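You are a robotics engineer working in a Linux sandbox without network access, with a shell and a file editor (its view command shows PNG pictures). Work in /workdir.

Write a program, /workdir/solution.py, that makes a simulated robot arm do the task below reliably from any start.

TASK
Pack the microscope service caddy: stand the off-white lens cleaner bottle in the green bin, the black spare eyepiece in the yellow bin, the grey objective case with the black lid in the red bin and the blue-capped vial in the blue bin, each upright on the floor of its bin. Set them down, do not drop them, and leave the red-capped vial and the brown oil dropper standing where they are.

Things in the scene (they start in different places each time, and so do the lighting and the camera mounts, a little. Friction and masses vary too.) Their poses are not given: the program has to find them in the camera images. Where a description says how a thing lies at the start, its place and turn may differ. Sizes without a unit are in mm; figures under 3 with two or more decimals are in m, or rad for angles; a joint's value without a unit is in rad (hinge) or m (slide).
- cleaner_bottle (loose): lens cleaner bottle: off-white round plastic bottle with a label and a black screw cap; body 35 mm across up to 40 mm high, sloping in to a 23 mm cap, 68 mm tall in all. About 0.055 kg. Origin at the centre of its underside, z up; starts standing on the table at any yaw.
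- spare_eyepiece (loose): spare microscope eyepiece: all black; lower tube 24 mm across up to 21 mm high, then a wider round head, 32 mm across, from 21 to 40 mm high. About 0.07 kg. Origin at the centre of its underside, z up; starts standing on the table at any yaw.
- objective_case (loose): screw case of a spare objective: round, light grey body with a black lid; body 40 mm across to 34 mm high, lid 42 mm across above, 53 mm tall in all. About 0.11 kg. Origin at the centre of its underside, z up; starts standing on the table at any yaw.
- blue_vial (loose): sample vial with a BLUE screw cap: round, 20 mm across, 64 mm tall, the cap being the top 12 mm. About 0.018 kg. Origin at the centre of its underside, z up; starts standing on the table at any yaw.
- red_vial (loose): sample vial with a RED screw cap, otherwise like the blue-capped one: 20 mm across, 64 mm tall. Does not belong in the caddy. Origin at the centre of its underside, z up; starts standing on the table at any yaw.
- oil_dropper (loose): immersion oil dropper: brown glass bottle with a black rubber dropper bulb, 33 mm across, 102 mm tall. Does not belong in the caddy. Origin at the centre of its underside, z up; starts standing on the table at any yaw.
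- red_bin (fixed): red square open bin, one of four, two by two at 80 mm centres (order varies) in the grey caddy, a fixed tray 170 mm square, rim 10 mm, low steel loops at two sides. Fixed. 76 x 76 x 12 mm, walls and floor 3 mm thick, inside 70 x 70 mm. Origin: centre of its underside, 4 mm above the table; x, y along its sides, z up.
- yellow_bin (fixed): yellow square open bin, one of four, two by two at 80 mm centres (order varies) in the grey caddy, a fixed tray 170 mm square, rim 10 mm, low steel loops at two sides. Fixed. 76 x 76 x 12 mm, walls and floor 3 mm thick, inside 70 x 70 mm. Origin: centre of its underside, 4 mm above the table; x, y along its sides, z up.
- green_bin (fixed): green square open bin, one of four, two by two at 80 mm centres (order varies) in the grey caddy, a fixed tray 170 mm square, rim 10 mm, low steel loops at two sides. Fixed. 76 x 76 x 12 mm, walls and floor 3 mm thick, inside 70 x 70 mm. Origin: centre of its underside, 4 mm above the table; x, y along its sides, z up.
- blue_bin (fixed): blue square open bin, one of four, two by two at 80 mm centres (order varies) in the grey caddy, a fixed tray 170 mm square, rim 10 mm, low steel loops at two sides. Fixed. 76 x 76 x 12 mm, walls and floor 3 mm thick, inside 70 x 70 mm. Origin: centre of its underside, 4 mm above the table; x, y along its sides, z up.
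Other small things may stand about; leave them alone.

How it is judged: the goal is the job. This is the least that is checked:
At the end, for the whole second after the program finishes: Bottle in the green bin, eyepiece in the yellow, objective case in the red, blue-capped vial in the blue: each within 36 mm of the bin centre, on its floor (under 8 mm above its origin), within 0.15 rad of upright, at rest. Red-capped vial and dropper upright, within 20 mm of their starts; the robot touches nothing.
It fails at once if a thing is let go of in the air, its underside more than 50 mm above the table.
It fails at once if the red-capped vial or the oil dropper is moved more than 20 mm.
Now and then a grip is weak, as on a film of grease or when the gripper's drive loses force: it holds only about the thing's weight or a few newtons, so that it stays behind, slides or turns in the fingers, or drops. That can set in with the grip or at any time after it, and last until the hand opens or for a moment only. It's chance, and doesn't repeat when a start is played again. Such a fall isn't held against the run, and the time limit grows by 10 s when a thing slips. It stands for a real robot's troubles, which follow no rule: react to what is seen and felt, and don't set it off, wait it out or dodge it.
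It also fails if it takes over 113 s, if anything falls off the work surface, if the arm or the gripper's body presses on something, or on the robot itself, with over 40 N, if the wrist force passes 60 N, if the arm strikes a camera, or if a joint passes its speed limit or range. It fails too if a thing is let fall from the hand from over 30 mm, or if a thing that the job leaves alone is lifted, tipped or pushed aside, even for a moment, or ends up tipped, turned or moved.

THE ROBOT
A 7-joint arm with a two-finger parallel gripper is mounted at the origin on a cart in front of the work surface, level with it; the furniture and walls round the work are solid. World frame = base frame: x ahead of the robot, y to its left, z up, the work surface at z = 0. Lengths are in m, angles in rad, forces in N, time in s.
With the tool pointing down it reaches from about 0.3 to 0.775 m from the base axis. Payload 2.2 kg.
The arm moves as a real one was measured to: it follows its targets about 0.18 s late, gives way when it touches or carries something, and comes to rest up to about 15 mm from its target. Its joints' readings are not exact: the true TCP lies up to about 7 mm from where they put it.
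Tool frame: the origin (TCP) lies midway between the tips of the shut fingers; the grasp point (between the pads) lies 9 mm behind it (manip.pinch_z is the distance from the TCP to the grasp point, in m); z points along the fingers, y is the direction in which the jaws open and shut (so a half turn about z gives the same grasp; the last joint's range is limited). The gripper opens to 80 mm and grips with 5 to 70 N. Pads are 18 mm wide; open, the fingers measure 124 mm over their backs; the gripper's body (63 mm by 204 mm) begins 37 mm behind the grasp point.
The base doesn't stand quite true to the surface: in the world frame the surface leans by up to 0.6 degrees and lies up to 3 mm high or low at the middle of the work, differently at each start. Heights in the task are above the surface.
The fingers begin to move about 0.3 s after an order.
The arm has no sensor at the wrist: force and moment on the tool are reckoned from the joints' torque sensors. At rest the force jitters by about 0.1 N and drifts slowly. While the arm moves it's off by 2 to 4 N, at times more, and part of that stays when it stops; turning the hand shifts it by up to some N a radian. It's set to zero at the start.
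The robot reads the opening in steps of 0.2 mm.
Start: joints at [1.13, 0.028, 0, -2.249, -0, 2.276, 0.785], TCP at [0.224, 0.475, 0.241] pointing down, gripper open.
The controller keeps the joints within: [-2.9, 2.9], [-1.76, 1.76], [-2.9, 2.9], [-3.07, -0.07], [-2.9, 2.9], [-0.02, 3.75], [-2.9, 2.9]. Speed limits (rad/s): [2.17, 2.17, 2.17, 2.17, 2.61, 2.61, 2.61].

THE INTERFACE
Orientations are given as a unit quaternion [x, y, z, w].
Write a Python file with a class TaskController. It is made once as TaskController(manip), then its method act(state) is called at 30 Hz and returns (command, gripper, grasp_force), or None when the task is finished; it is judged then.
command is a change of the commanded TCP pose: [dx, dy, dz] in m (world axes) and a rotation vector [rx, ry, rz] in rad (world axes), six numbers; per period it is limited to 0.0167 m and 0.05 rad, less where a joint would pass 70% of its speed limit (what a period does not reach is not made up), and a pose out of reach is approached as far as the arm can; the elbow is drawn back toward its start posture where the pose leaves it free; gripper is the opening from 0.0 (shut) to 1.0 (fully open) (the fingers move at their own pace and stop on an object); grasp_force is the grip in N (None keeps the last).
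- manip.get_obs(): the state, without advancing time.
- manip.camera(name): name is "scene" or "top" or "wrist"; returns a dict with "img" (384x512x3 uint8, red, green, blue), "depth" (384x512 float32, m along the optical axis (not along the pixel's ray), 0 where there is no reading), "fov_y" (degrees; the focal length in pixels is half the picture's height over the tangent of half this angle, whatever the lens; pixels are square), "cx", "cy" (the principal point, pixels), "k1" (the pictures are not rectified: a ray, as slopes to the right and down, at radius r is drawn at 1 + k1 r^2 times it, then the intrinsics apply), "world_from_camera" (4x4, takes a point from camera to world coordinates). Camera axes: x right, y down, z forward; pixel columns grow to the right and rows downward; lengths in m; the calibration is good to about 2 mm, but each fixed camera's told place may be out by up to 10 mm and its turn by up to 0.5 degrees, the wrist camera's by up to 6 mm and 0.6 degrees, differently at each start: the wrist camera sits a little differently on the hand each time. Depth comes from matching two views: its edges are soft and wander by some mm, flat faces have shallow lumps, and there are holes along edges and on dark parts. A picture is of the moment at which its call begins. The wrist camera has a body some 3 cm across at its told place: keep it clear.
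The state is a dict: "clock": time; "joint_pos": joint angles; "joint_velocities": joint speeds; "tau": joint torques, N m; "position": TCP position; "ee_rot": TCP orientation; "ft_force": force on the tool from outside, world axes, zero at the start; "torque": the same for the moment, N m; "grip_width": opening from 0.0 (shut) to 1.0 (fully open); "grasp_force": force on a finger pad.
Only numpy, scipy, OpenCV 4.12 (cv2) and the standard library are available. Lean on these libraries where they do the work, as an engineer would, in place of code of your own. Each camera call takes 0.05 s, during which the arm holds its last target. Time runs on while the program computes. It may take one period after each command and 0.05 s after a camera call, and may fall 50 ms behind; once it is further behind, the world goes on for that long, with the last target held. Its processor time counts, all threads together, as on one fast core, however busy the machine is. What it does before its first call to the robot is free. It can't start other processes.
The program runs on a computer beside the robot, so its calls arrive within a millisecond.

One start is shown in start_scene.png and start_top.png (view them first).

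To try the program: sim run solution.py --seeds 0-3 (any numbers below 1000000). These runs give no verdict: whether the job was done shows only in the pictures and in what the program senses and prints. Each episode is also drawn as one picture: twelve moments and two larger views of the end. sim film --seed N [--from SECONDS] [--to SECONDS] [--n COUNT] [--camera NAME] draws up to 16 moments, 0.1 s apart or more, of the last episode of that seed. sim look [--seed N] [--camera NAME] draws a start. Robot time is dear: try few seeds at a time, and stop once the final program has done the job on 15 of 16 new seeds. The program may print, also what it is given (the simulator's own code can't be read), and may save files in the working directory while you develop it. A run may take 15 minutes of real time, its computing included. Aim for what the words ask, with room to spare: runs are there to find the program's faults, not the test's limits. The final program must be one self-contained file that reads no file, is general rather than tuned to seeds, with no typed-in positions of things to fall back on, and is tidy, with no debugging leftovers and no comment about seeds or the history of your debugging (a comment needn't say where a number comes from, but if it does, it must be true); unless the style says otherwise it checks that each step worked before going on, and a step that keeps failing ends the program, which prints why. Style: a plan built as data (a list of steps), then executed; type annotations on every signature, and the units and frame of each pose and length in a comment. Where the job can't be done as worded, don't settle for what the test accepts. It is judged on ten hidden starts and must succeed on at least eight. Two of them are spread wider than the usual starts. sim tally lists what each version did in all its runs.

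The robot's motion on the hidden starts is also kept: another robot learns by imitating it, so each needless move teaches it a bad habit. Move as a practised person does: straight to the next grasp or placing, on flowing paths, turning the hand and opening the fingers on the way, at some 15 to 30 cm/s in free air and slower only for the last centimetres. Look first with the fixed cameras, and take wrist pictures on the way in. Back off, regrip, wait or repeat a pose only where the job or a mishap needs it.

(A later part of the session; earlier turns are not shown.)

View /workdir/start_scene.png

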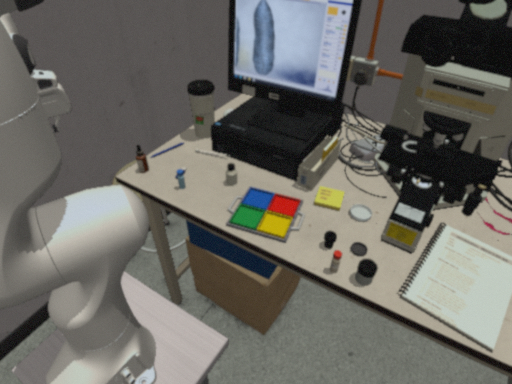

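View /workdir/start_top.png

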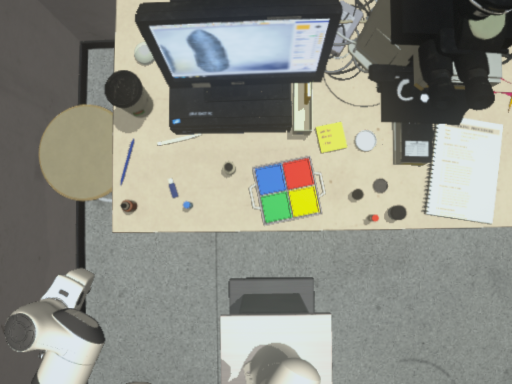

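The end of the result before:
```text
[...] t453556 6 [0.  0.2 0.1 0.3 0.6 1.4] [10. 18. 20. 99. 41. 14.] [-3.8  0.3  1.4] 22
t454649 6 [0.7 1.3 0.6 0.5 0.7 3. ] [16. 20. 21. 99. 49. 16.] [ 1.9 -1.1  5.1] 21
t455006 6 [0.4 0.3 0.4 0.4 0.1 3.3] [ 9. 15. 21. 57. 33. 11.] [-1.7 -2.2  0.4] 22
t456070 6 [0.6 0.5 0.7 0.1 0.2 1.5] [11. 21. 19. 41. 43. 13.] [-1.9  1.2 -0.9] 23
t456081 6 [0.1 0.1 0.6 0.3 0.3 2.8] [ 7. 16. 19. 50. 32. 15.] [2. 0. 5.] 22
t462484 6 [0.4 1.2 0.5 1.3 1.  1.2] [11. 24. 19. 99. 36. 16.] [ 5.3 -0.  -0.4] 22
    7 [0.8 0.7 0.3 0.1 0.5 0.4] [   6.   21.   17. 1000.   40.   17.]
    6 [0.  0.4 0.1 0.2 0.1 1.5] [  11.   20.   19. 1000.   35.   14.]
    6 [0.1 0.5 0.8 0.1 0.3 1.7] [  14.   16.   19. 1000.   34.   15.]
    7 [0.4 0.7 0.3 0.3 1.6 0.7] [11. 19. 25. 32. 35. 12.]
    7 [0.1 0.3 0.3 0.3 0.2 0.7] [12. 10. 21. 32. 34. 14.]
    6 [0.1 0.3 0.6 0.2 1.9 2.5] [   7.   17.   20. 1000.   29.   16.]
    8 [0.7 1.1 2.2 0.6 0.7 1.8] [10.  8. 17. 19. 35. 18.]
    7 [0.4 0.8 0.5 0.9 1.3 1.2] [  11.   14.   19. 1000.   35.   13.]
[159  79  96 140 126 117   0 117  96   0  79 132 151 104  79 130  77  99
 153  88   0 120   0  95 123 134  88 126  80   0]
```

```bash
cd /workdir; cat > inj2.py <<'E'
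import sys,numpy as np
sys.path.insert(0,'/workdir')
import solution as S, dev
class TaskController(dev.Base):
    n=0
    def __init__(s,m): super().__init__(m);s.hit=set()
    def _set_out(s,goal,op):
        super()._set_out(goal,op)
        if s.load is not None and s.load.kind.bin not in s.hit: s.hit.add(s.load.kind.bin);s.n=2;s.say('INJECT')
    def act(s,st):
        r=super().act(st)
        if r is not None and s.n>0: s.n-=1;return r[0],1.,r[2]
        return r
E
sim run inj2.py --seeds 13-14 | grep -v -e 'load True' -e 'sight .* True' | cut -c1-130
```

```bash
cd /workdir; awk 'length>100{print FILENAME": "FNR}' solution.py; wc -l solution.py; sed -n '1,590p' solution.py
```

```text
seed 13: stopped at 38.71 s: the program stopped with an error, or used up its computing time (38.71 s, 0.62 s of it while the pro
  peaks (forces smoothed over 0.04 s; joint_speed as a share of its limit): {'wrist_N': 4.64, 'joint_speed': 0.51}
  printed:
    Traceback (most recent call last):
      File "/workdir/inj2.py", line 11, in act
        r=super().act(st)
      File "/workdir/dev.py", line 24, in act
        pickle.dump((s.log,s.rec.pics[:55],s.ev),open(f'/workdir/logs/{n}.pkl','wb'));print('log',n)
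        ~~~~~~~~~~~^^^^^^^^^^^^^^^^^^^^^^^^^^^^^^^^^^^^^^^^^^^^^^^^^^^^^^^^^^^^^^^^^^
    OSError: [Errno 27] File too large
    0.00 plan [('pick', 'object', 80, 0, 0.0), ('place', 'object', 60, 0, 0.0), ('pick', 'cleane', 50, 0, 0.0), ('place', 'cleane'
    3.37 grip objective case 41.7 [-0.8 -0.  33.5] off [-0.2  1.2  0.5]
    3.37 INJECT
    3.80 load False [-0.8 -0.  33.5] [  -1.1    0.1 -100. ] shift [-1.6 -4.6  3.5]
    At 3.9 s, objective case: it slipped from the fingers
    5.23 found [597.7 367.    0.1] [  0.   0. 100.]
    5.23 plan [('pick', 'object', 90, 0, 0.0), ('place', 'object', 60, 0, 0.0), ('pick', 'cleane', 50, 0, 0.0), ('place', 'cleane'
    7.73 grip objective case 41.7 [-0.2  0.2 34.2] off [0.9 0.4 1.2]
    10.95 touch objective case off [-0.   3.4  4.4] [1.4 1.8 0. ] shift [-2.8 -9.   0.6]
    11.82 stands objective case [-0.  -1.6  1. ]
    13.95 grip cleaner bottle 22.3 [-0.8  0.2 51.3] off [0.1 1.3 0.3]
    13.95 INJECT
    At 14.4 s, cleaner bottle: it turned in the fingers
    15.48 found [ 432.8 -231.1    0.4] [  0.   0. 100.]
    15.48 plan [('pick', 'cleane', 50, 0, 0.0), ('place', 'cleane', 10, 0, 0.0), ('pick', 'blue v', -30, 0, 0.0), ('place', 'blue 
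    17.41 grip cleaner bottle 22.3 [-0.2  0.2 51. ] off [0.4 0.5 0. ]
    19.76 touch cleaner bottle off [ 1.6 -0.4  2.6] [1.4 1.4 0.1] shift [-2.3 -7.5  2.6]
    20.62 stands cleaner bottle [ 1.9 -0.6 -0.5]
    22.79 grip blue vial 18.9 [-0.3 -0.4 43.1] off [ 0.3 -0.3  0.1]
    22.79 INJECT
    At 23.3 s, blue vial: it slipped from the fingers
    24.39 found [585.5 206.    0.7] [  0.   0. 100.]
    24.39 plan [('pick', 'blue v', 30, 0, 0.0), ('place', 'blue v', 30, 0, 0.0), ('pick', 'eyepie', 30, -9, 0.0), ('place', 'eyepi
    26.62 grip blue vial 18.9 [ 0. -0. 43.] off [ 0.3  0.1 -0. ]
    29.17 touch blue vial off [ 2.5 -1.   3.7] [ 1.2 -1.5  0.3] shift [-2.3 -7.5  1.8]
    30.12 stands blue vial [ 1.9 -1.5  0.5]
    31.95 grip eyepiece 29.3 [-5.1 -0.1 20.9] off [0.5 0.2 0.3]
    31.95 INJECT
    32.38 load False [-5.1 -0.1 20.9] [ 15.    0.3 -98.9] shift [-3.6 -7.4  2.3]
    At 32.5 s, eyepiece: it slipped from the fingers
    33.58 found [593.7 134.4   0. ] [  0.   0. 100.]
    33.58 plan [('pick', 'eyepie', 30, -17, 0.0), ('place', 'eyepie', 40, -17, 0.0), ('withdraw', 'eyepie', 0, 0, 0.0)]
    35.11 grip eyepiece 29.1 [-7.7  0.  19.1] off [-1.1  0.5 -0.9]
    37.66 touch eyepiece off [1.9 0.3 2.9] [-0.9 -0.1  0.4] shift [ -3.5 -10.    1.6]
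    38.52 stands eyepiece [ 3.6 -0.7  0. ]
    Packed all four things in 38.7 s.
seed 14: stopped at 36.64 s: the program stopped with an error, or used up its computing time (36.64 s, 0.41 s of it while the pro
  peaks (forces smoothed over 0.04 s; joint_speed as a share of its limit): {'wrist_N': 6.01, 'joint_speed': 0.47}
  printed:
    Traceback (most recent call last):
      File "/workdir/inj2.py", line 11, in act
        r=super().act(st)
      File "/workdir/dev.py", line 24, in act
        pickle.dump((s.log,s.rec.pics[:55],s.ev),open(f'/workdir/logs/{n}.pkl','wb'));print('log',n)
        ~~~~~~~~~~~^^^^^^^^^^^^^^^^^^^^^^^^^^^^^^^^^^^^^^^^^^^^^^^^^^^^^^^^^^^^^^^^^^
    OSError: [Errno 27] File too large
    0.00 plan [('pick', 'cleane', 40, 0, 0.0), ('place', 'cleane', 30, 0, 0.0), ('pick', 'object', 60, 0, 0.0), ('place', 'object'
    2.97 grip cleaner bottle 22.3 [-0.2 -0.3 51.2] off [-0.8  1.7  0.2]
    2.97 INJECT
    At 3.4 s, cleaner bottle: it turned in the fingers
    4.50 found [500.9 380.3   0.1] [  0.   0. 100.]
    4.50 plan [('pick', 'cleane', 30, 0, 0.0), ('place', 'cleane', 30, 0, 0.0), ('pick', 'object', 60, 0, 0.0), ('place', 'object'
    6.52 grip cleaner bottle 22.3 [-0.4 -0.1 50.9] off [ 0.5  0.7 -0.1]
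    9.17 touch cleaner bottle off [ 0.3 -0.5  2.5] [ 0.7 -0.4  0.3] shift [  9.3 -11.9   2.6]
    10.03 stands cleaner bottle [-0.5  0.1 -0.5]
    11.90 grip objective case 41.7 [-0.   0.2 32.9] off [ 0.3 -0.  -0.1]
    11.90 INJECT
    12.33 load False [-0.   0.2 32.9] [  -0.3   -0.5 -100. ] shift [  8.5 -10.    1. ]
    At 12.4 s, objective case: it slipped from the fingers
    13.70 found [519.3 235.2  -0. ] [  0.   0. 100.]
    13.70 plan [('pick', 'object', 50, 0, 0.0), ('place', 'object', 40, 0, 0.0), ('pick', 'eyepie', 50, 0, 0.0), ('place', 'eyepie
    15.68 grip objective case 41.7 [-0.1  0.1 32.9] off [ 0.2  0.1 -0.1]
    17.40 touch objective case off [ 2.1 -0.3  1.7] [-0.1  0.3  0.1] shift [  8.1 -10.3   2.5]
    18.30 stands objective case [ 2.2 -0.5 -1.3]
    20.37 grip eyepiece 29.6 [-0.   0.2 21.4] off [ 0.8 -0.5  0.4]
    20.37 INJECT
    At 20.9 s, eyepiece: it slipped from the fingers
    22.07 found [434.5 284.8   0.1] [  0.   0. 100.]
    22.07 plan [('pick', 'eyepie', 60, 0, 0.0), ('place', 'eyepie', 70, 0, 0.0), ('pick', 'blue v', 60, 0, 0.0), ('place', 'blue v
    23.86 grip eyepiece 29.8 [-0.3  0.2 20.9] off [ 0.6  0.1 -0.1]
    26.57 touch eyepiece off [1.4 0.6 2.2] [ 0.1 -1.2  0.3] shift [  7.  -12.3   2.1]
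    27.48 stands eyepiece [ 1.2  0.  -0.6]
    29.84 grip blue vial 18.9 [-0.9  0.2 43.2] off [0.8 0.9 0.2]
    29.84 INJECT
    At 30.4 s, blue vial: it slipped from the fingers
    31.44 found [ 459.  -251.6    0.4] [  0.   0. 100.]
    31.44 plan [('pick', 'blue v', 60, 0, 0.0), ('place', 'blue v', 20, 0, 0.0), ('withdraw', 'blue v', 0, 0, 0.0)]
    32.98 grip blue vial 18.9 [-0.6  0.2 42.6] off [ 1.   0.3 -0.4]
    35.66 touch blue vial off [ 1.  -0.7  4.1] [-0.6 -0.6  1.8] shift [  8.5 -13.8   1.8]
    36.52 stands blue vial [ 0.8 -0.4  0.9]
    Packed all four things in 36.6 s.
seed 13 drawn, picture: /workdir/pics/film_61_13.png
seed 14 drawn, picture: /workdir/pics/film_61_14.png
2 run
```

```text
1528 solution.py
"""Pack the microscope service caddy.

The top camera maps the table, a plan (a list of Steps) is built from the map, and the steps are
executed one by one. Wrist pictures taken on the way trim each grasp and each placing. A step
that fails is answered by a new plan, which finds the thing again and, if it has toppled, stands
it up.

Lengths are in m, angles in rad, forces in N and times in s. The frames:
  arm frame   the world frame as the joint readings put it.
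  map frame   x, y of the world as the top camera puts it; z is the height above the table.
              arm = map + shift, and the wrist camera keeps the shift up to date.
  tool frame  origin at the TCP, z along the fingers, y along the jaws, the camera toward +x.
A pose is the array [x, y, z, yaw, pitch] of the TCP. Yaw is the heading of tool x and pitch a
turn about the level jaw axis: zero points the fingers down, positive lowers the camera's side.
"""
from __future__ import annotations

import itertools
from collections import Counter, deque
from dataclasses import dataclass, replace
from typing import Any, Generator, Iterator

import cv2
import numpy as np
from scipy import ndimage
from scipy.optimize import least_squares, linear_sum_assignment
from scipy.spatial import cKDTree
from scipy.spatial.transform import Rotation

Array = np.ndarray
Script = Iterator[None]  # yields once per control period

UP = np.array([0.0, 0.0, 1.0])
PERIOD = 1 / 30  # s
MAX_FAILURES = 5  # per thing

# The caddy, m; heights are above the table.
BIN_COLOURS = ("red", "yellow", "green", "blue")
BIN_PITCH = 0.080
BIN_SIDE = 0.076
BIN_FLOOR = 0.007
BIN_RIM = 0.016

# The hand, m, tool frame.
FULL_OPENING = 0.080
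PINCH = 0.009  # from the TCP back to the grasp point
PAD_FRONT = 0.008  # x of the pads' faces toward the camera, as the wrist camera reads it
PAD_LEDGE = -0.017  # z of the pads' upper ends, likewise
APPROACH_GAP = 0.024  # opening beyond a thing's width, on the way to it
RELEASE_GAP = 0.018  # the same, when letting go
GRIP_FORCE = 25.0  # N
LEANS = (0.0, -0.16, -0.3, 0.2)  # rad, the pitches at which a standing thing may be grasped

# Motion.
CRUISE_SPEED = 0.25  # m/s
FINAL_SPEED = 0.012  # m/s
ACCELERATION = 0.75  # m/s^2
TURN_SPEED = 1.1  # rad/s
MARGIN = 0.020  # m, wanted between the hand or its load and anything else
LEAST_MARGIN = 0.003  # m, below this a pose or a route is refused
SKIM_HEIGHT = 0.026  # m above the table, below which the hand and its load move only up or down
LOOK_HEIGHT = 0.17  # m above the table, of the TCP for a close look at a stray thing
TOUCH_FORCE = 3.0  # N
BUMP_FORCE = 15.0  # N
PRESS = 0.003  # m by which a placing aims below the floor

# The arm: modified Denavit-Hartenberg rows (a in m, d in m, alpha in rad) and joint ranges (rad).
LINKS = ((0, 0.333, 0), (0, 0, -np.pi / 2), (0, 0.316, np.pi / 2), (0.0825, 0, np.pi / 2),
         (-0.0825, 0.384, -np.pi / 2), (0, 0, np.pi / 2), (0.088, 0.2192, np.pi / 2))
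JOINT_LOW = np.array([-2.9, -1.76, -2.9, -3.07, -2.9, -0.02, -2.9])
JOINT_HIGH = np.array([2.9, 1.76, 2.9, -0.07, 2.9, 3.75, 2.9])
TWIST_RANGE = (-1.75, 3.35)  # rad, of yaw less the hand's bearing: what the last joint allows
JOINT_SPEEDS = np.array([2.17, 2.17, 2.17, 2.17, 2.61, 2.61, 2.61])  # rad/s


class Mishap(Exception):
    """A step went wrong with the named thing; a new plan may put it right."""

    def __init__(self, name: str, reason: str) -> None:
        super().__init__(f"{name}: {reason}")
        self.name = name


class GiveUp(Exception):
    """The job cannot be carried on."""


# ------------------------------------------------------------------------------------ the things

@dataclass(frozen=True)
class Kind:
    """A round thing. Lengths are in m, heights above its underside."""
    bin: str | None
    cap: str  # colour of its top
    outline: tuple[tuple[float, float], ...]  # (radius, height) from the underside to the top
    grip_z: float  # height of the grasp point
    grip_width: float  # diameter there
    spare_grips: tuple[float, ...]  # other heights, on its widest part, to take it by when lying
    looks: tuple[float, float, float]  # height, width and cap width as the top camera reads them

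    @property
    def height(self) -> float:
        return max(z for _, z in self.outline)

    @property
    def radius(self) -> float:
        return max(r for r, _ in self.outline)

    def gripped_at(self, grip_z: float | None) -> Kind:
        """The same kind with its grasp point at another height (m), on its widest part."""
        return self if grip_z is None else replace(self, grip_z=grip_z, grip_width=2 * self.radius)


VIAL = ((0, 0), (0.010, 0), (0.010, 0.064), (0, 0.064))
KINDS = {
    "cleaner bottle": Kind(
        "green", "black",
        ((0, 0), (0.0175, 0), (0.0175, 0.040), (0.0115, 0.050), (0.0115, 0.068), (0, 0.068)),
        0.060, 0.023, (0.020, 0.031), (0.063, 0.034, 0.021)),
    "eyepiece": Kind(
        "yellow", "black",
        ((0, 0), (0.012, 0), (0.012, 0.021), (0.016, 0.021), (0.016, 0.040), (0.007, 0.040),
         (0.007, 0.036), (0, 0.036)),
        0.030, 0.032, (0.023,), (0.039, 0.027, 0.030)),
    "objective case": Kind(
        "red", "black",
        ((0, 0), (0.020, 0), (0.020, 0.034), (0.021, 0.034), (0.021, 0.053), (0, 0.053)),
        0.042, 0.042, (0.018, 0.030), (0.053, 0.043, 0.042)),
    "blue vial": Kind(
        "blue", "blue", VIAL, 0.052, 0.020, (0.016, 0.028, 0.040), (0.057, 0.022, 0.020)),
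    "red vial": Kind(None, "red", VIAL, 0.052, 0.020, (), (0.057, 0.022, 0.020)),
    "oil dropper": Kind(
        None, "black",
        ((0, 0), (0.0165, 0), (0.0165, 0.060), (0.011, 0.062), (0.011, 0.077), (0.007, 0.078),
         (0.007, 0.102), (0, 0.102)),
        0.070, 0.022, (), (0.082, 0.035, 0.018)),
}


@dataclass(frozen=True, eq=False)
class Body:
    """A thing and where it is, in the frame its holder names."""
    kind: Kind
    origin: Array  # centre of the underside, m
    axis: Array  # unit vector from the underside to the top

    def along(self, height: float) -> Array:
        """The point of the axis at a height (m) above the underside."""
        return self.origin + height * self.axis

    def shifted(self, offset: Array) -> Body:
        return replace(self, origin=self.origin + offset)

    def seen_from(self, position: Array, rotation: Array) -> Body:
        """The same body in the frame that has the given origin (m) and axes."""
        return Body(self.kind, (self.origin - position) @ rotation, self.axis @ rotation)

    def cylindrical(self, points: Array) -> tuple[Array, Array]:
        """The points' distances from the axis and heights along it, m."""
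        offset = points - self.origin
        height = offset @ self.axis
        return np.linalg.norm(offset - height[..., None] * self.axis, axis=-1), height

    def gap(self, points: Array) -> Array:
        """Distances (m) from the enclosing cylinder to the points, negative inside."""
        radius, height = self.cylindrical(points)
        half = self.kind.height / 2
        return box_gap(np.stack([radius - self.kind.radius, abs(height - half) - half]))

    def misfit(self, points: Array) -> Array:
        """Distances (m) from the surface to the points, negative inside."""
        outline = np.array(self.kind.outline)
        edges = np.diff(outline, axis=0)
        offset = np.stack(self.cylindrical(points), axis=-1)[:, None] - outline[:-1]
        share = np.clip((offset * edges).sum(-1) / (edges ** 2).sum(-1), 0, 1)
        distance = np.linalg.norm(offset - share[..., None] * edges, axis=-1)
        side = np.sign(offset[..., 0] * edges[:, 1] - offset[..., 1] * edges[:, 0])
        nearest = np.arange(len(points)), distance.argmin(1)
        return distance[nearest] * side[nearest]

    def surface(self) -> Array:
        """Points (m) some 15 mm apart all over the surface."""
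        rings = np.vstack([np.linspace(a, b, int(np.hypot(*np.subtract(b, a)) / 0.015) + 1, False)
                           for a, b in zip(self.kind.outline[1:], self.kind.outline[2:])])
        angles = np.linspace(0, 2 * np.pi, 12, False)
        spokes = np.c_[np.cos(angles), np.sin(angles)] @ normals_of(self.axis)
        points = rings[:, :1, None] * spokes + rings[:, 1:, None] * self.axis
        return np.vstack([self.origin + points.reshape(-1, 3), self.along(self.kind.height)])


@dataclass
class Table:
    """What is known of the table top, in the map frame (m)."""
    things: dict[str, Body]  # all but the one in the hand
    bins: dict[str, Array]  # centres of the floors, by colour
    caddy_axes: Array  # 2 x 2, the directions of the bins' sides as columns
    clutter: Array  # points on everything else that stands up from the table
    white: Array  # the table's colour (red, green, blue), scaled to a mean of one
    ground: Array  # points seen at close range round the thing that was last lost and found

    def packed(self, name: str) -> Body:
        """The named thing as it will stand in its bin."""
        return Body(KINDS[name], self.bins[KINDS[name].bin], UP)

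    def is_packed(self, name: str) -> bool:
        """Whether the named thing is known to stand upright on the floor of its bin."""
        if name not in self.things:
            return False
        body = self.things[name]
        offset = body.origin - self.packed(name).origin
        return bool(np.hypot(*offset[:2]) < 0.028 and abs(offset[2]) < 0.005
                    and body.axis[2] > 0.99)

    def over_caddy(self, points: Array) -> Array:
        """Which of the points lie over the caddy or its loops."""
        centre = np.mean(list(self.bins.values()), axis=0)
        return (abs((points - centre)[:, :2] @ self.caddy_axes) < 0.11).all(1)

    def obstacles(self, but: str | None = None) -> Array:
        """Points on the clutter and on all the things but one."""
        return np.vstack([self.clutter] + [body.surface() for name, body in self.things.items()
                                           if name != but])


# -------------------------------------------------------------------------------------- geometry

def normals_of(axis: Array) -> Array:
    """Two unit vectors (rows) square to the axis and to each other."""
    return np.linalg.svd(axis[None])[2][1:]


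def box_gap(excess: Array) -> Array:
    """Signed distance to a box, from how far (m) a point lies beyond it along each axis."""
    return np.sqrt((np.maximum(excess, 0) ** 2).sum(0)) + np.minimum(excess.max(0), 0)


def rotation_of(pose: Array) -> Array:
    """The tool's axes (columns) for a pose, or for each of an array of poses."""
    angles = np.stack([np.full(pose.shape[:-1], np.pi), pose[..., 4], pose[..., 3]], axis=-1)
    return Rotation.from_euler("xyz", angles).as_matrix()


def hand_boxes(opening: float) -> Array:
    """Boxes [lowest corner, highest corner] round the hand, m, tool frame."""
    half = opening / 2
    return np.array([
        [(-0.009, -half - 0.015, -0.018), (0.009, half + 0.015, 0.0)],  # finger tips
        [(-0.012, -half - 0.024, -0.046), (0.012, half + 0.024, -0.018)],  # fingers
        [(-0.032, -0.102, -0.120), (0.032, 0.102, -0.046)],  # gripper body
        [(0.030, -0.031, -0.120), (0.088, 0.004, -0.075)],  # camera
        [(-0.055, -0.055, -0.320), (0.055, 0.055, -0.120)],  # wrist
    ], np.float32)


def clearance(poses: Array, opening: float, points: Array, load: Body | None = None) -> Array:
    """For each pose, the least distance (m) from the hand and its load (tool frame) to points."""
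    reach = 0.15 + 0.3 * np.sin(abs(poses[:, 4]).max())
    points = points[cKDTree(poses[:, :2]).query(points[:, :2])[0] < reach]
    if not len(points):
        return np.full(len(poses), reach)
    local = ((points - poses[:, None, :3]) @ rotation_of(poses)).astype(np.float32)
    by_axis = np.ascontiguousarray(np.moveaxis(local, -1, 0))
    gaps = [box_gap(np.maximum(low[:, None, None] - by_axis, by_axis - high[:, None, None]))
            for low, high in hand_boxes(opening)]
    if load is not None:
        gaps.append(load.gap(local))
    return np.min(gaps, axis=(0, 2))


def lowest_point(poses: Array, opening: float, load: Body | None = None) -> Array:
    """For each pose, the z (m) of the lowest point of the hand and its load (tool frame)."""
    points = [list(itertools.product(*box.T)) for box in hand_boxes(opening)]
    points = np.vstack(points + ([] if load is None else [load.surface()]))
    return poses[:, 2] + (rotation_of(poses)[:, 2] @ points.T).min(1)


def link_frames(joints: Array) -> Array:
    """The 4 x 4 frames (m, arm frame) of the seven links; the last is the tool frame."""
    frames, frame = [], np.eye(4)
    for (a, d, alpha), angle in zip(LINKS, joints - np.r_[np.zeros(6), np.pi / 4]):
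        ca, sa, c, s = np.cos(alpha), np.sin(alpha), np.cos(angle), np.sin(angle)
        frame = frame @ [[c, -s, 0, a], [s * ca, c * ca, -sa, -d * sa],
                         [s * sa, c * sa, ca, d * ca], [0, 0, 0, 1]]
        frames.append(frame)
    return np.array(frames)


def jacobian_of(frames: Array) -> Array:
    """The 6 x 7 map from joint speeds to the TCP's velocity and spin, given the links' frames."""
    axes = frames[:, :3, 2]
    return np.c_[np.cross(axes, frames[-1, :3, 3] - frames[:, :3, 3]), axes].T


def twist_between(start: Array, goal: Array) -> Array:
    """The move (m) and rotation vector (rad) from one pose to another."""
    turn = Rotation.from_matrix(rotation_of(goal) @ rotation_of(start).T)
    return np.r_[goal[:3] - start[:3], turn.as_rotvec()]


def predict_joints(joints: Array, rest: Array, start: Array, goal: Array) -> Array | None:
    """The joints (rad) after a move between two poses, or None if the arm cannot follow it."""
    count = int(max(np.linalg.norm(goal[:3] - start[:3]) / 0.03,
                    abs(goal[3:] - start[3:]).max() / 0.1)) + 2
    poses = np.linspace(start, goal, count)
    for pose, rotation in zip(poses, rotation_of(poses)):
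        frames = link_frames(joints)
        tool, jacobian = frames[-1], jacobian_of(frames)
        error = np.r_[pose[:3] - tool[:3, 3],
                      Rotation.from_matrix(rotation @ tool[:3, :3].T).as_rotvec()]
        inverse = np.linalg.pinv(jacobian)
        change = inverse @ error + 0.1 * (np.eye(7) - inverse @ jacobian) @ (rest - joints)
        joints = joints + change
        if abs(change).max() > 0.3 or min(*(joints - JOINT_LOW), *(JOINT_HIGH - joints)) < 0.2:
            return None
    return joints


# ------------------------------------------------------------------------------------ perception

@dataclass
class View:
    """A picture with depth."""
    image: Array  # red, green, blue
    depth: Array  # m along the optical axis, 0 where there is no reading
    rays: Array  # per pixel, camera frame, scaled to z = 1
    focal: float  # pixels
    rotation: Array  # the camera's axes in the world
    position: Array  # the camera's place in the world, m

    def points(self, stride: int = 1) -> Array:
        """The point (m, world) seen at every stride-th pixel; nan where there is no reading."""
        depth = self.depth[::stride, ::stride]
        local = self.rays[::stride, ::stride] * np.where(depth > 0, depth, np.nan)[..., None]
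        return local @ self.rotation.T + self.position


class Camera:
    """One of the robot's cameras."""

    def __init__(self, manip: Any, name: str) -> None:
        self.manip, self.name = manip, name
        self.rays: Array | None = None

    def look(self, shots: int = 1) -> View:
        """Take a picture; several shots are averaged, which fills most holes in the depth."""
        frames = [self.manip.camera(self.name) for _ in range(shots)]
        first = frames[0]
        rows, columns = first["depth"].shape
        focal = rows / 2 / np.tan(np.radians(first["fov_y"]) / 2)
        if self.rays is None:
            matrix = np.array([[focal, 0, first["cx"]], [0, focal, first["cy"]], [0, 0, 1]])
            pixels = np.dstack(np.meshgrid(np.arange(columns), np.arange(rows))).astype(np.float32)
            slopes = cv2.undistortPoints(pixels.reshape(-1, 1, 2), matrix,
                                         np.array([first["k1"], 0, 0, 0]))
            self.rays = np.dstack([slopes.reshape(rows, columns, 2), np.ones((rows, columns))])
        depths = np.array([frame["depth"] for frame in frames])
        depth = depths.sum(0) / np.maximum((depths > 0).sum(0), 1)
        image = np.mean([frame["img"] for frame in frames], axis=0, dtype=np.float32)
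        mount = np.asarray(first["world_from_camera"])
        return View(image, depth, self.rays, focal, mount[:3, :3], mount[:3, 3])


@dataclass
class Cloud:
    """What the wrist camera saw, without the hand itself."""
    points: Array  # m, arm frame unless levelled onto the map
    colours: Array  # red, green, blue, balanced so that the table is grey
    areas: Array  # m^2 that each point stands for, square to the line of sight
    eye: Array  # m, arm frame: the camera's place
    tcp: Array  # m, arm frame, when the picture was taken
    tool_axes: Array  # columns, arm frame, when the picture was taken


def colour_masks(colours: Array, least: float = 0.3) -> dict[str, Array]:
    """Which balanced colours (..., 3), of this saturation at least, are red, yellow and so on."""
    hsv = cv2.cvtColor(colours.astype(np.float32).reshape(-1, 1, 3), cv2.COLOR_RGB2HSV)
    hue, saturation, value = np.moveaxis(hsv.reshape(colours.shape), -1, 0)
    vivid = (saturation > least) & (saturation * value > 30)
    return {"red": vivid & ((hue < 20) | (hue > 335)), "yellow": vivid & (hue > 35) & (hue < 80),
            "green": vivid & (hue > 100) & (hue < 175), "blue": vivid & (hue > 190) & (hue < 245)}


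def thinned(points: Array, cell: float) -> Array:
    """One of the points from each cube of the given size (m)."""
    keys = np.floor(points / cell).astype(np.int64) @ [1, 1 << 12, 1 << 24]
    return points[np.unique(keys, return_index=True)[1]]


def table_plane(points: Array, bands: tuple[float, ...]) -> Array:
    """The coefficients of z = a x + b y + c (m), fitted within ever narrower bands (m)."""
    design = np.c_[points[:, :2], np.ones(len(points))]
    plane = np.array([0, 0, np.median(points[:, 2])])
    for band in bands:
        near = abs(points[:, 2] - design @ plane) < band
        plane = np.linalg.lstsq(design[near], points[near, 2], rcond=None)[0]
    return plane


class Survey:
    """Reads the top camera's picture into a Table."""

    def __init__(self, view: View, tcp: Array) -> None:
        """tcp is where the hand is (m, arm frame), so that the arm can be left out."""
        self.view = view
        self.points = view.points()
        sample = self.points[::3, ::3]
        reach = np.hypot(sample[..., 0], sample[..., 1])
        sample = sample[(abs(sample[..., 2]) < 0.03) & (reach > 0.35) & (reach < 0.8)]
        self.plane = table_plane(sample, (0.010, 0.006, 0.004, 0.004))
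        self.points[..., 2] -= self.points[..., :2] @ self.plane[:2] + self.plane[2]
        self.height = self.points[..., 2]
        self.pixel = view.position[2] / view.focal  # m of table per pixel
        share = np.clip(self.points[..., :2] @ tcp[:2] / (tcp[:2] @ tcp[:2]), 0, 1)
        self.off_arm = np.linalg.norm(self.points[..., :2] - share[..., None] * tcp[:2],
                                      axis=-1) > 0.18
        white = np.median(view.image[(abs(self.height) < 0.002) & self.off_arm], axis=0)
        self.white = white / white.mean()
        self.brightness = (view.image / white).max(-1)
        self.colours = view.image / self.white
        labels, _ = ndimage.label(self.height > 0.016, np.ones((3, 3)))
        self.bulky = (np.sqrt(np.bincount(labels.ravel())) * self.pixel > 0.12)[labels]
        self.peaks = list(self._peaks())

    def table(self) -> Table:
        things = self._things()
        caddy = self._caddy(0.3) or self._caddy(0.22) or self._caddy(0.42)
        if caddy is None:
            raise Mishap("caddy", "not found by the top camera")
        clutter = thinned(self.points[(self.height > 0.022) & self.off_arm], 0.012)
        for body in things.values():
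            clutter = clutter[body.gap(clutter) > 0.014]
        return Table(things, *caddy, clutter, self.white, np.zeros((0, 3)))

    def _spot(self, rays: Array, height: float) -> Array:
        """Where (x, y in m) the mean of the rays comes down to a height (m) above the table."""
        ray, eye = self.view.rotation @ rays.mean(0), self.view.position
        normal = np.r_[-self.plane[:2], 1]
        return (eye + ray * (height + self.plane[2] - eye @ normal) / (ray @ normal))[:2]

    def _peaks(self) -> Iterator[tuple[int, int]]:
        """The pixels (row, column) at the tops of small things that stand free, within reach."""
        known = np.isfinite(self.height)
        height = np.where(known, np.maximum(self.height, 0), 0)
        smooth = (cv2.GaussianBlur(height, (0, 0), 2.0)
                  / np.maximum(cv2.GaussianBlur(known.astype(float), (0, 0), 2.0), 1e-6))
        tops = (smooth == ndimage.maximum_filter(smooth, 15)) & (smooth > 0.02) & (smooth < 0.11)
        angles = np.linspace(0, 2 * np.pi, 24, False)
        ring = np.array([np.sin(angles), np.cos(angles)]) * 0.04 / self.pixel
        border = int(0.03 / self.pixel) + 1
        for row, column in np.argwhere(tops[border:-border, border:-border]) + border:
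            around = ndimage.map_coordinates(smooth, ring + [[row], [column]], order=0, cval=1)
            reach = np.hypot(*self._spot(self.view.rays[row, column][None], smooth[row, column]))
            if np.mean(around < 0.018) > 0.55 and 0.25 < reach < 0.8:
                yield row, column

    def _match(self, row: int, column: int, kind: Kind) -> tuple[float, Body | None]:
        """How unlike the kind a peak looks, and where (map frame) such a thing would stand."""
        span = int(0.03 / self.pixel)
        window = np.s_[row - span:row + span + 1, column - span:column + span + 1]
        rows, columns = np.mgrid[window]
        apart = np.hypot(rows - row, columns - column)
        nearest = np.min([np.hypot(rows - r, columns - c) for r, c in self.peaks], axis=0)
        disc = apart <= np.minimum(nearest, span)
        height = self.height[window]
        raised = disc & (height > 0.024)
        if raised.sum() < 5:
            return 1e3, None
        outline = disc & ndimage.binary_dilation(raised | np.isnan(height), iterations=2)
        red, green, blue = np.moveaxis(self.colours[window], -1, 0)
        likeness = {"black": 1 - self.brightness[window], "blue": (blue - red) / 100,
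                    "red": (red - np.maximum(green, blue)) / 100}[kind.cap]
        strongest = likeness[outline].max()
        cap = outline & (likeness > max(0.2, strongest * (0.75 if kind.cap == "black" else 0.5)))
        labels, count = ndimage.label(cap)
        if not count:
            return 1e3, None
        cap = labels == np.bincount(labels[cap]).argmax()
        widths = 2 * np.sqrt(np.array([(raised | cap & np.isnan(height)).sum(), cap.sum()]) / np.pi)
        looks = np.r_[np.percentile(height[raised], 90), widths * self.pixel * 0.96]
        cost = ((((looks - kind.looks) / [0.005, 0.005, 0.006]) ** 2).sum()
                + (max(0.8 - strongest, 0) / 0.15) ** 2 + 12 * self.bulky[window][raised].mean())
        spot = self._spot(self.view.rays[window][cap], 0.9 * kind.height)
        return cost, Body(kind, np.r_[spot, 0], UP)

    def _things(self) -> dict[str, Body]:
        """The things, by name; the two bystanders count as clutter if they are not made out."""
        matches = [[self._match(*peak, kind) for peak in self.peaks] for kind in KINDS.values()]
        costs = np.array([[min(cost, 40.0) for cost, _ in row] for row in matches])
        names = list(KINDS)
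        things = {names[k]: matches[k][p][1] for k, p in zip(*linear_sum_assignment(costs))
                  if costs[k, p] < 40}
        for name, kind in KINDS.items():
            if kind.bin and name not in things:
                raise Mishap(name, "not found by the top camera")
        return things

    def _caddy(self, saturation: float) -> tuple[dict[str, Array], Array] | None:
        """The bins' centres and sides, from the four coloured patches that best form a square."""
        patches, masks = [], colour_masks(self.colours, saturation)
        for colour in BIN_COLOURS:
            mask = masks[colour] & ~(abs(self.height) > 0.03)
            labels, _ = ndimage.label(ndimage.binary_opening(mask, np.ones((3, 3))))
            sides = np.sqrt(np.bincount(labels.ravel())) * self.pixel
            patches.append([self._spot(self.view.rays[labels == label], 0.012)
                            for label in np.flatnonzero(abs(sides - BIN_SIDE) < 0.02)])
        best, least = None, 0.008
        for centres in itertools.product(*patches):
            centres = np.array(centres) @ [1, 1j]
            spokes = centres - centres.mean()
            heading = np.angle((spokes ** 4).sum()) / 4
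            quarters = np.round((np.angle(spokes) - heading) / (np.pi / 2))
            square = BIN_PITCH / np.sqrt(2) * np.exp(1j * (heading + quarters * np.pi / 2))
            if abs(square - spokes).max() < least:
                best, least = (centres.mean() + square, heading), abs(square - spokes).max()
        if best is None:
            return None
        bins = {colour: np.array([centre.real, centre.imag, BIN_FLOOR])
                for colour, centre in zip(BIN_COLOURS, best[0])}
        return bins, Rotation.from_euler("z", best[1] + np.pi / 4).as_matrix()[:2, :2]


def wrist_camera_error(points: Array) -> Array:
    """How far (m, tool frame) the wrist camera misplaces the pads of the wide open fingers."""
    points = points[(abs(points - [0, 0, -0.015]) < [0.025, 0.07, 0.025]).all(1)]
    errors = []
    for side in (-1, 1):
        finger = points[points[:, 1] * side > 0.02] * [1, side, 1]
        if len(finger) < 300:
            raise Mishap("fingers", "not found by the wrist camera")
        inner = np.percentile(finger[:, 1], 5)
        pad = finger[finger[:, 1] < inner + 0.007]
        ledge = np.percentile(pad[pad[:, 1] > inner + 0.002, 2], 20)
        front = np.median(pad[(pad[:, 1] > inner + 0.002) & (pad[:, 2] > ledge + 0.003), 0])
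        errors.append([front - PAD_FRONT, inner * side, ledge - PAD_LEDGE])
    return np.mean(errors, axis=0)


def fit_body(points: Array, guess: Body, may_turn: bool) -> tuple[Body, float]:
    """The body that best fits the points (m), and the share of them that lie on its surface."""
    points = points[::len(points) // 300 + 1]
    half = guess.kind.height / 2
    normals = normals_of(guess.axis)

    def body_at(change: Array) -> Body:
        """change: a move of the middle, then of the top about the middle, m."""
        axis = guess.axis + change[3:] @ normals / half if may_turn else guess.axis
        axis = axis / np.linalg.norm(axis)
        return Body(guess.kind, guess.along(half) + change[:3] - half * axis, axis)

    def residuals(change: Array) -> Array:
        return np.r_[body_at(change).misfit(points), 0.3 * change]

    result = least_squares(residuals, np.zeros(5 if may_turn else 3), loss="soft_l1",
                           f_scale=0.001, x_scale=0.01, ftol=1e-3, max_nfev=12)
    return body_at(result.x), float(np.mean(abs(result.fun[:len(points)]) < 0.0025))


def sight_standing(cloud: Cloud, expected: Body, tolerance: float) -> Body | None:
    """Find a thing that stands within the tolerance (m) of where it is expected (arm frame)."""
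    kind = expected.kind
    top, cap_radius = expected.along(kind.height), kind.grip_width / 2
    nearby = np.linalg.norm(cloud.points - top, axis=1) < tolerance + kind.height
    points, areas = cloud.points[nearby], cloud.areas[nearby]
    level = abs(points[:, 2] - top[2]) < 0.016
    for radius in (tolerance + cap_radius / 2, cap_radius + 0.008, cap_radius + 0.004):
        disc = level & (np.linalg.norm(points[:, :2] - top[:2], axis=1) < radius)
        if disc.sum() < 15:
            return None
        height = np.percentile(points[disc, 2], 80)
        disc &= points[:, 2] > height - 0.005
        top = np.r_[points[disc, :2].mean(0), height]
    if areas[disc].sum() < 0.45 * np.pi * cap_radius ** 2:
        return None
    guess = Body(kind, top - kind.height * UP, UP)
    own = (guess.gap(points) < 0.005) & (points[:, 2] > guess.origin[2] + 0.014)
    body, quality = fit_body(points[own], guess, may_turn=False)
    return body if quality > 0.7 else None


def sight_near(points: Array, expected: Body) -> Body | None:
    """Follow a body that may have slid or turned a little among the points (m, its frame)."""
    body, quality = expected, 0.0
    for reach in (0.012, 0.006):
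        own = body.gap(points) < reach
        if own.sum() < 40:
            return None
        body, quality = fit_body(points[own], body, may_turn=True)
        if quality > 0.85:
            break
    return body if quality > 0.7 else None
```

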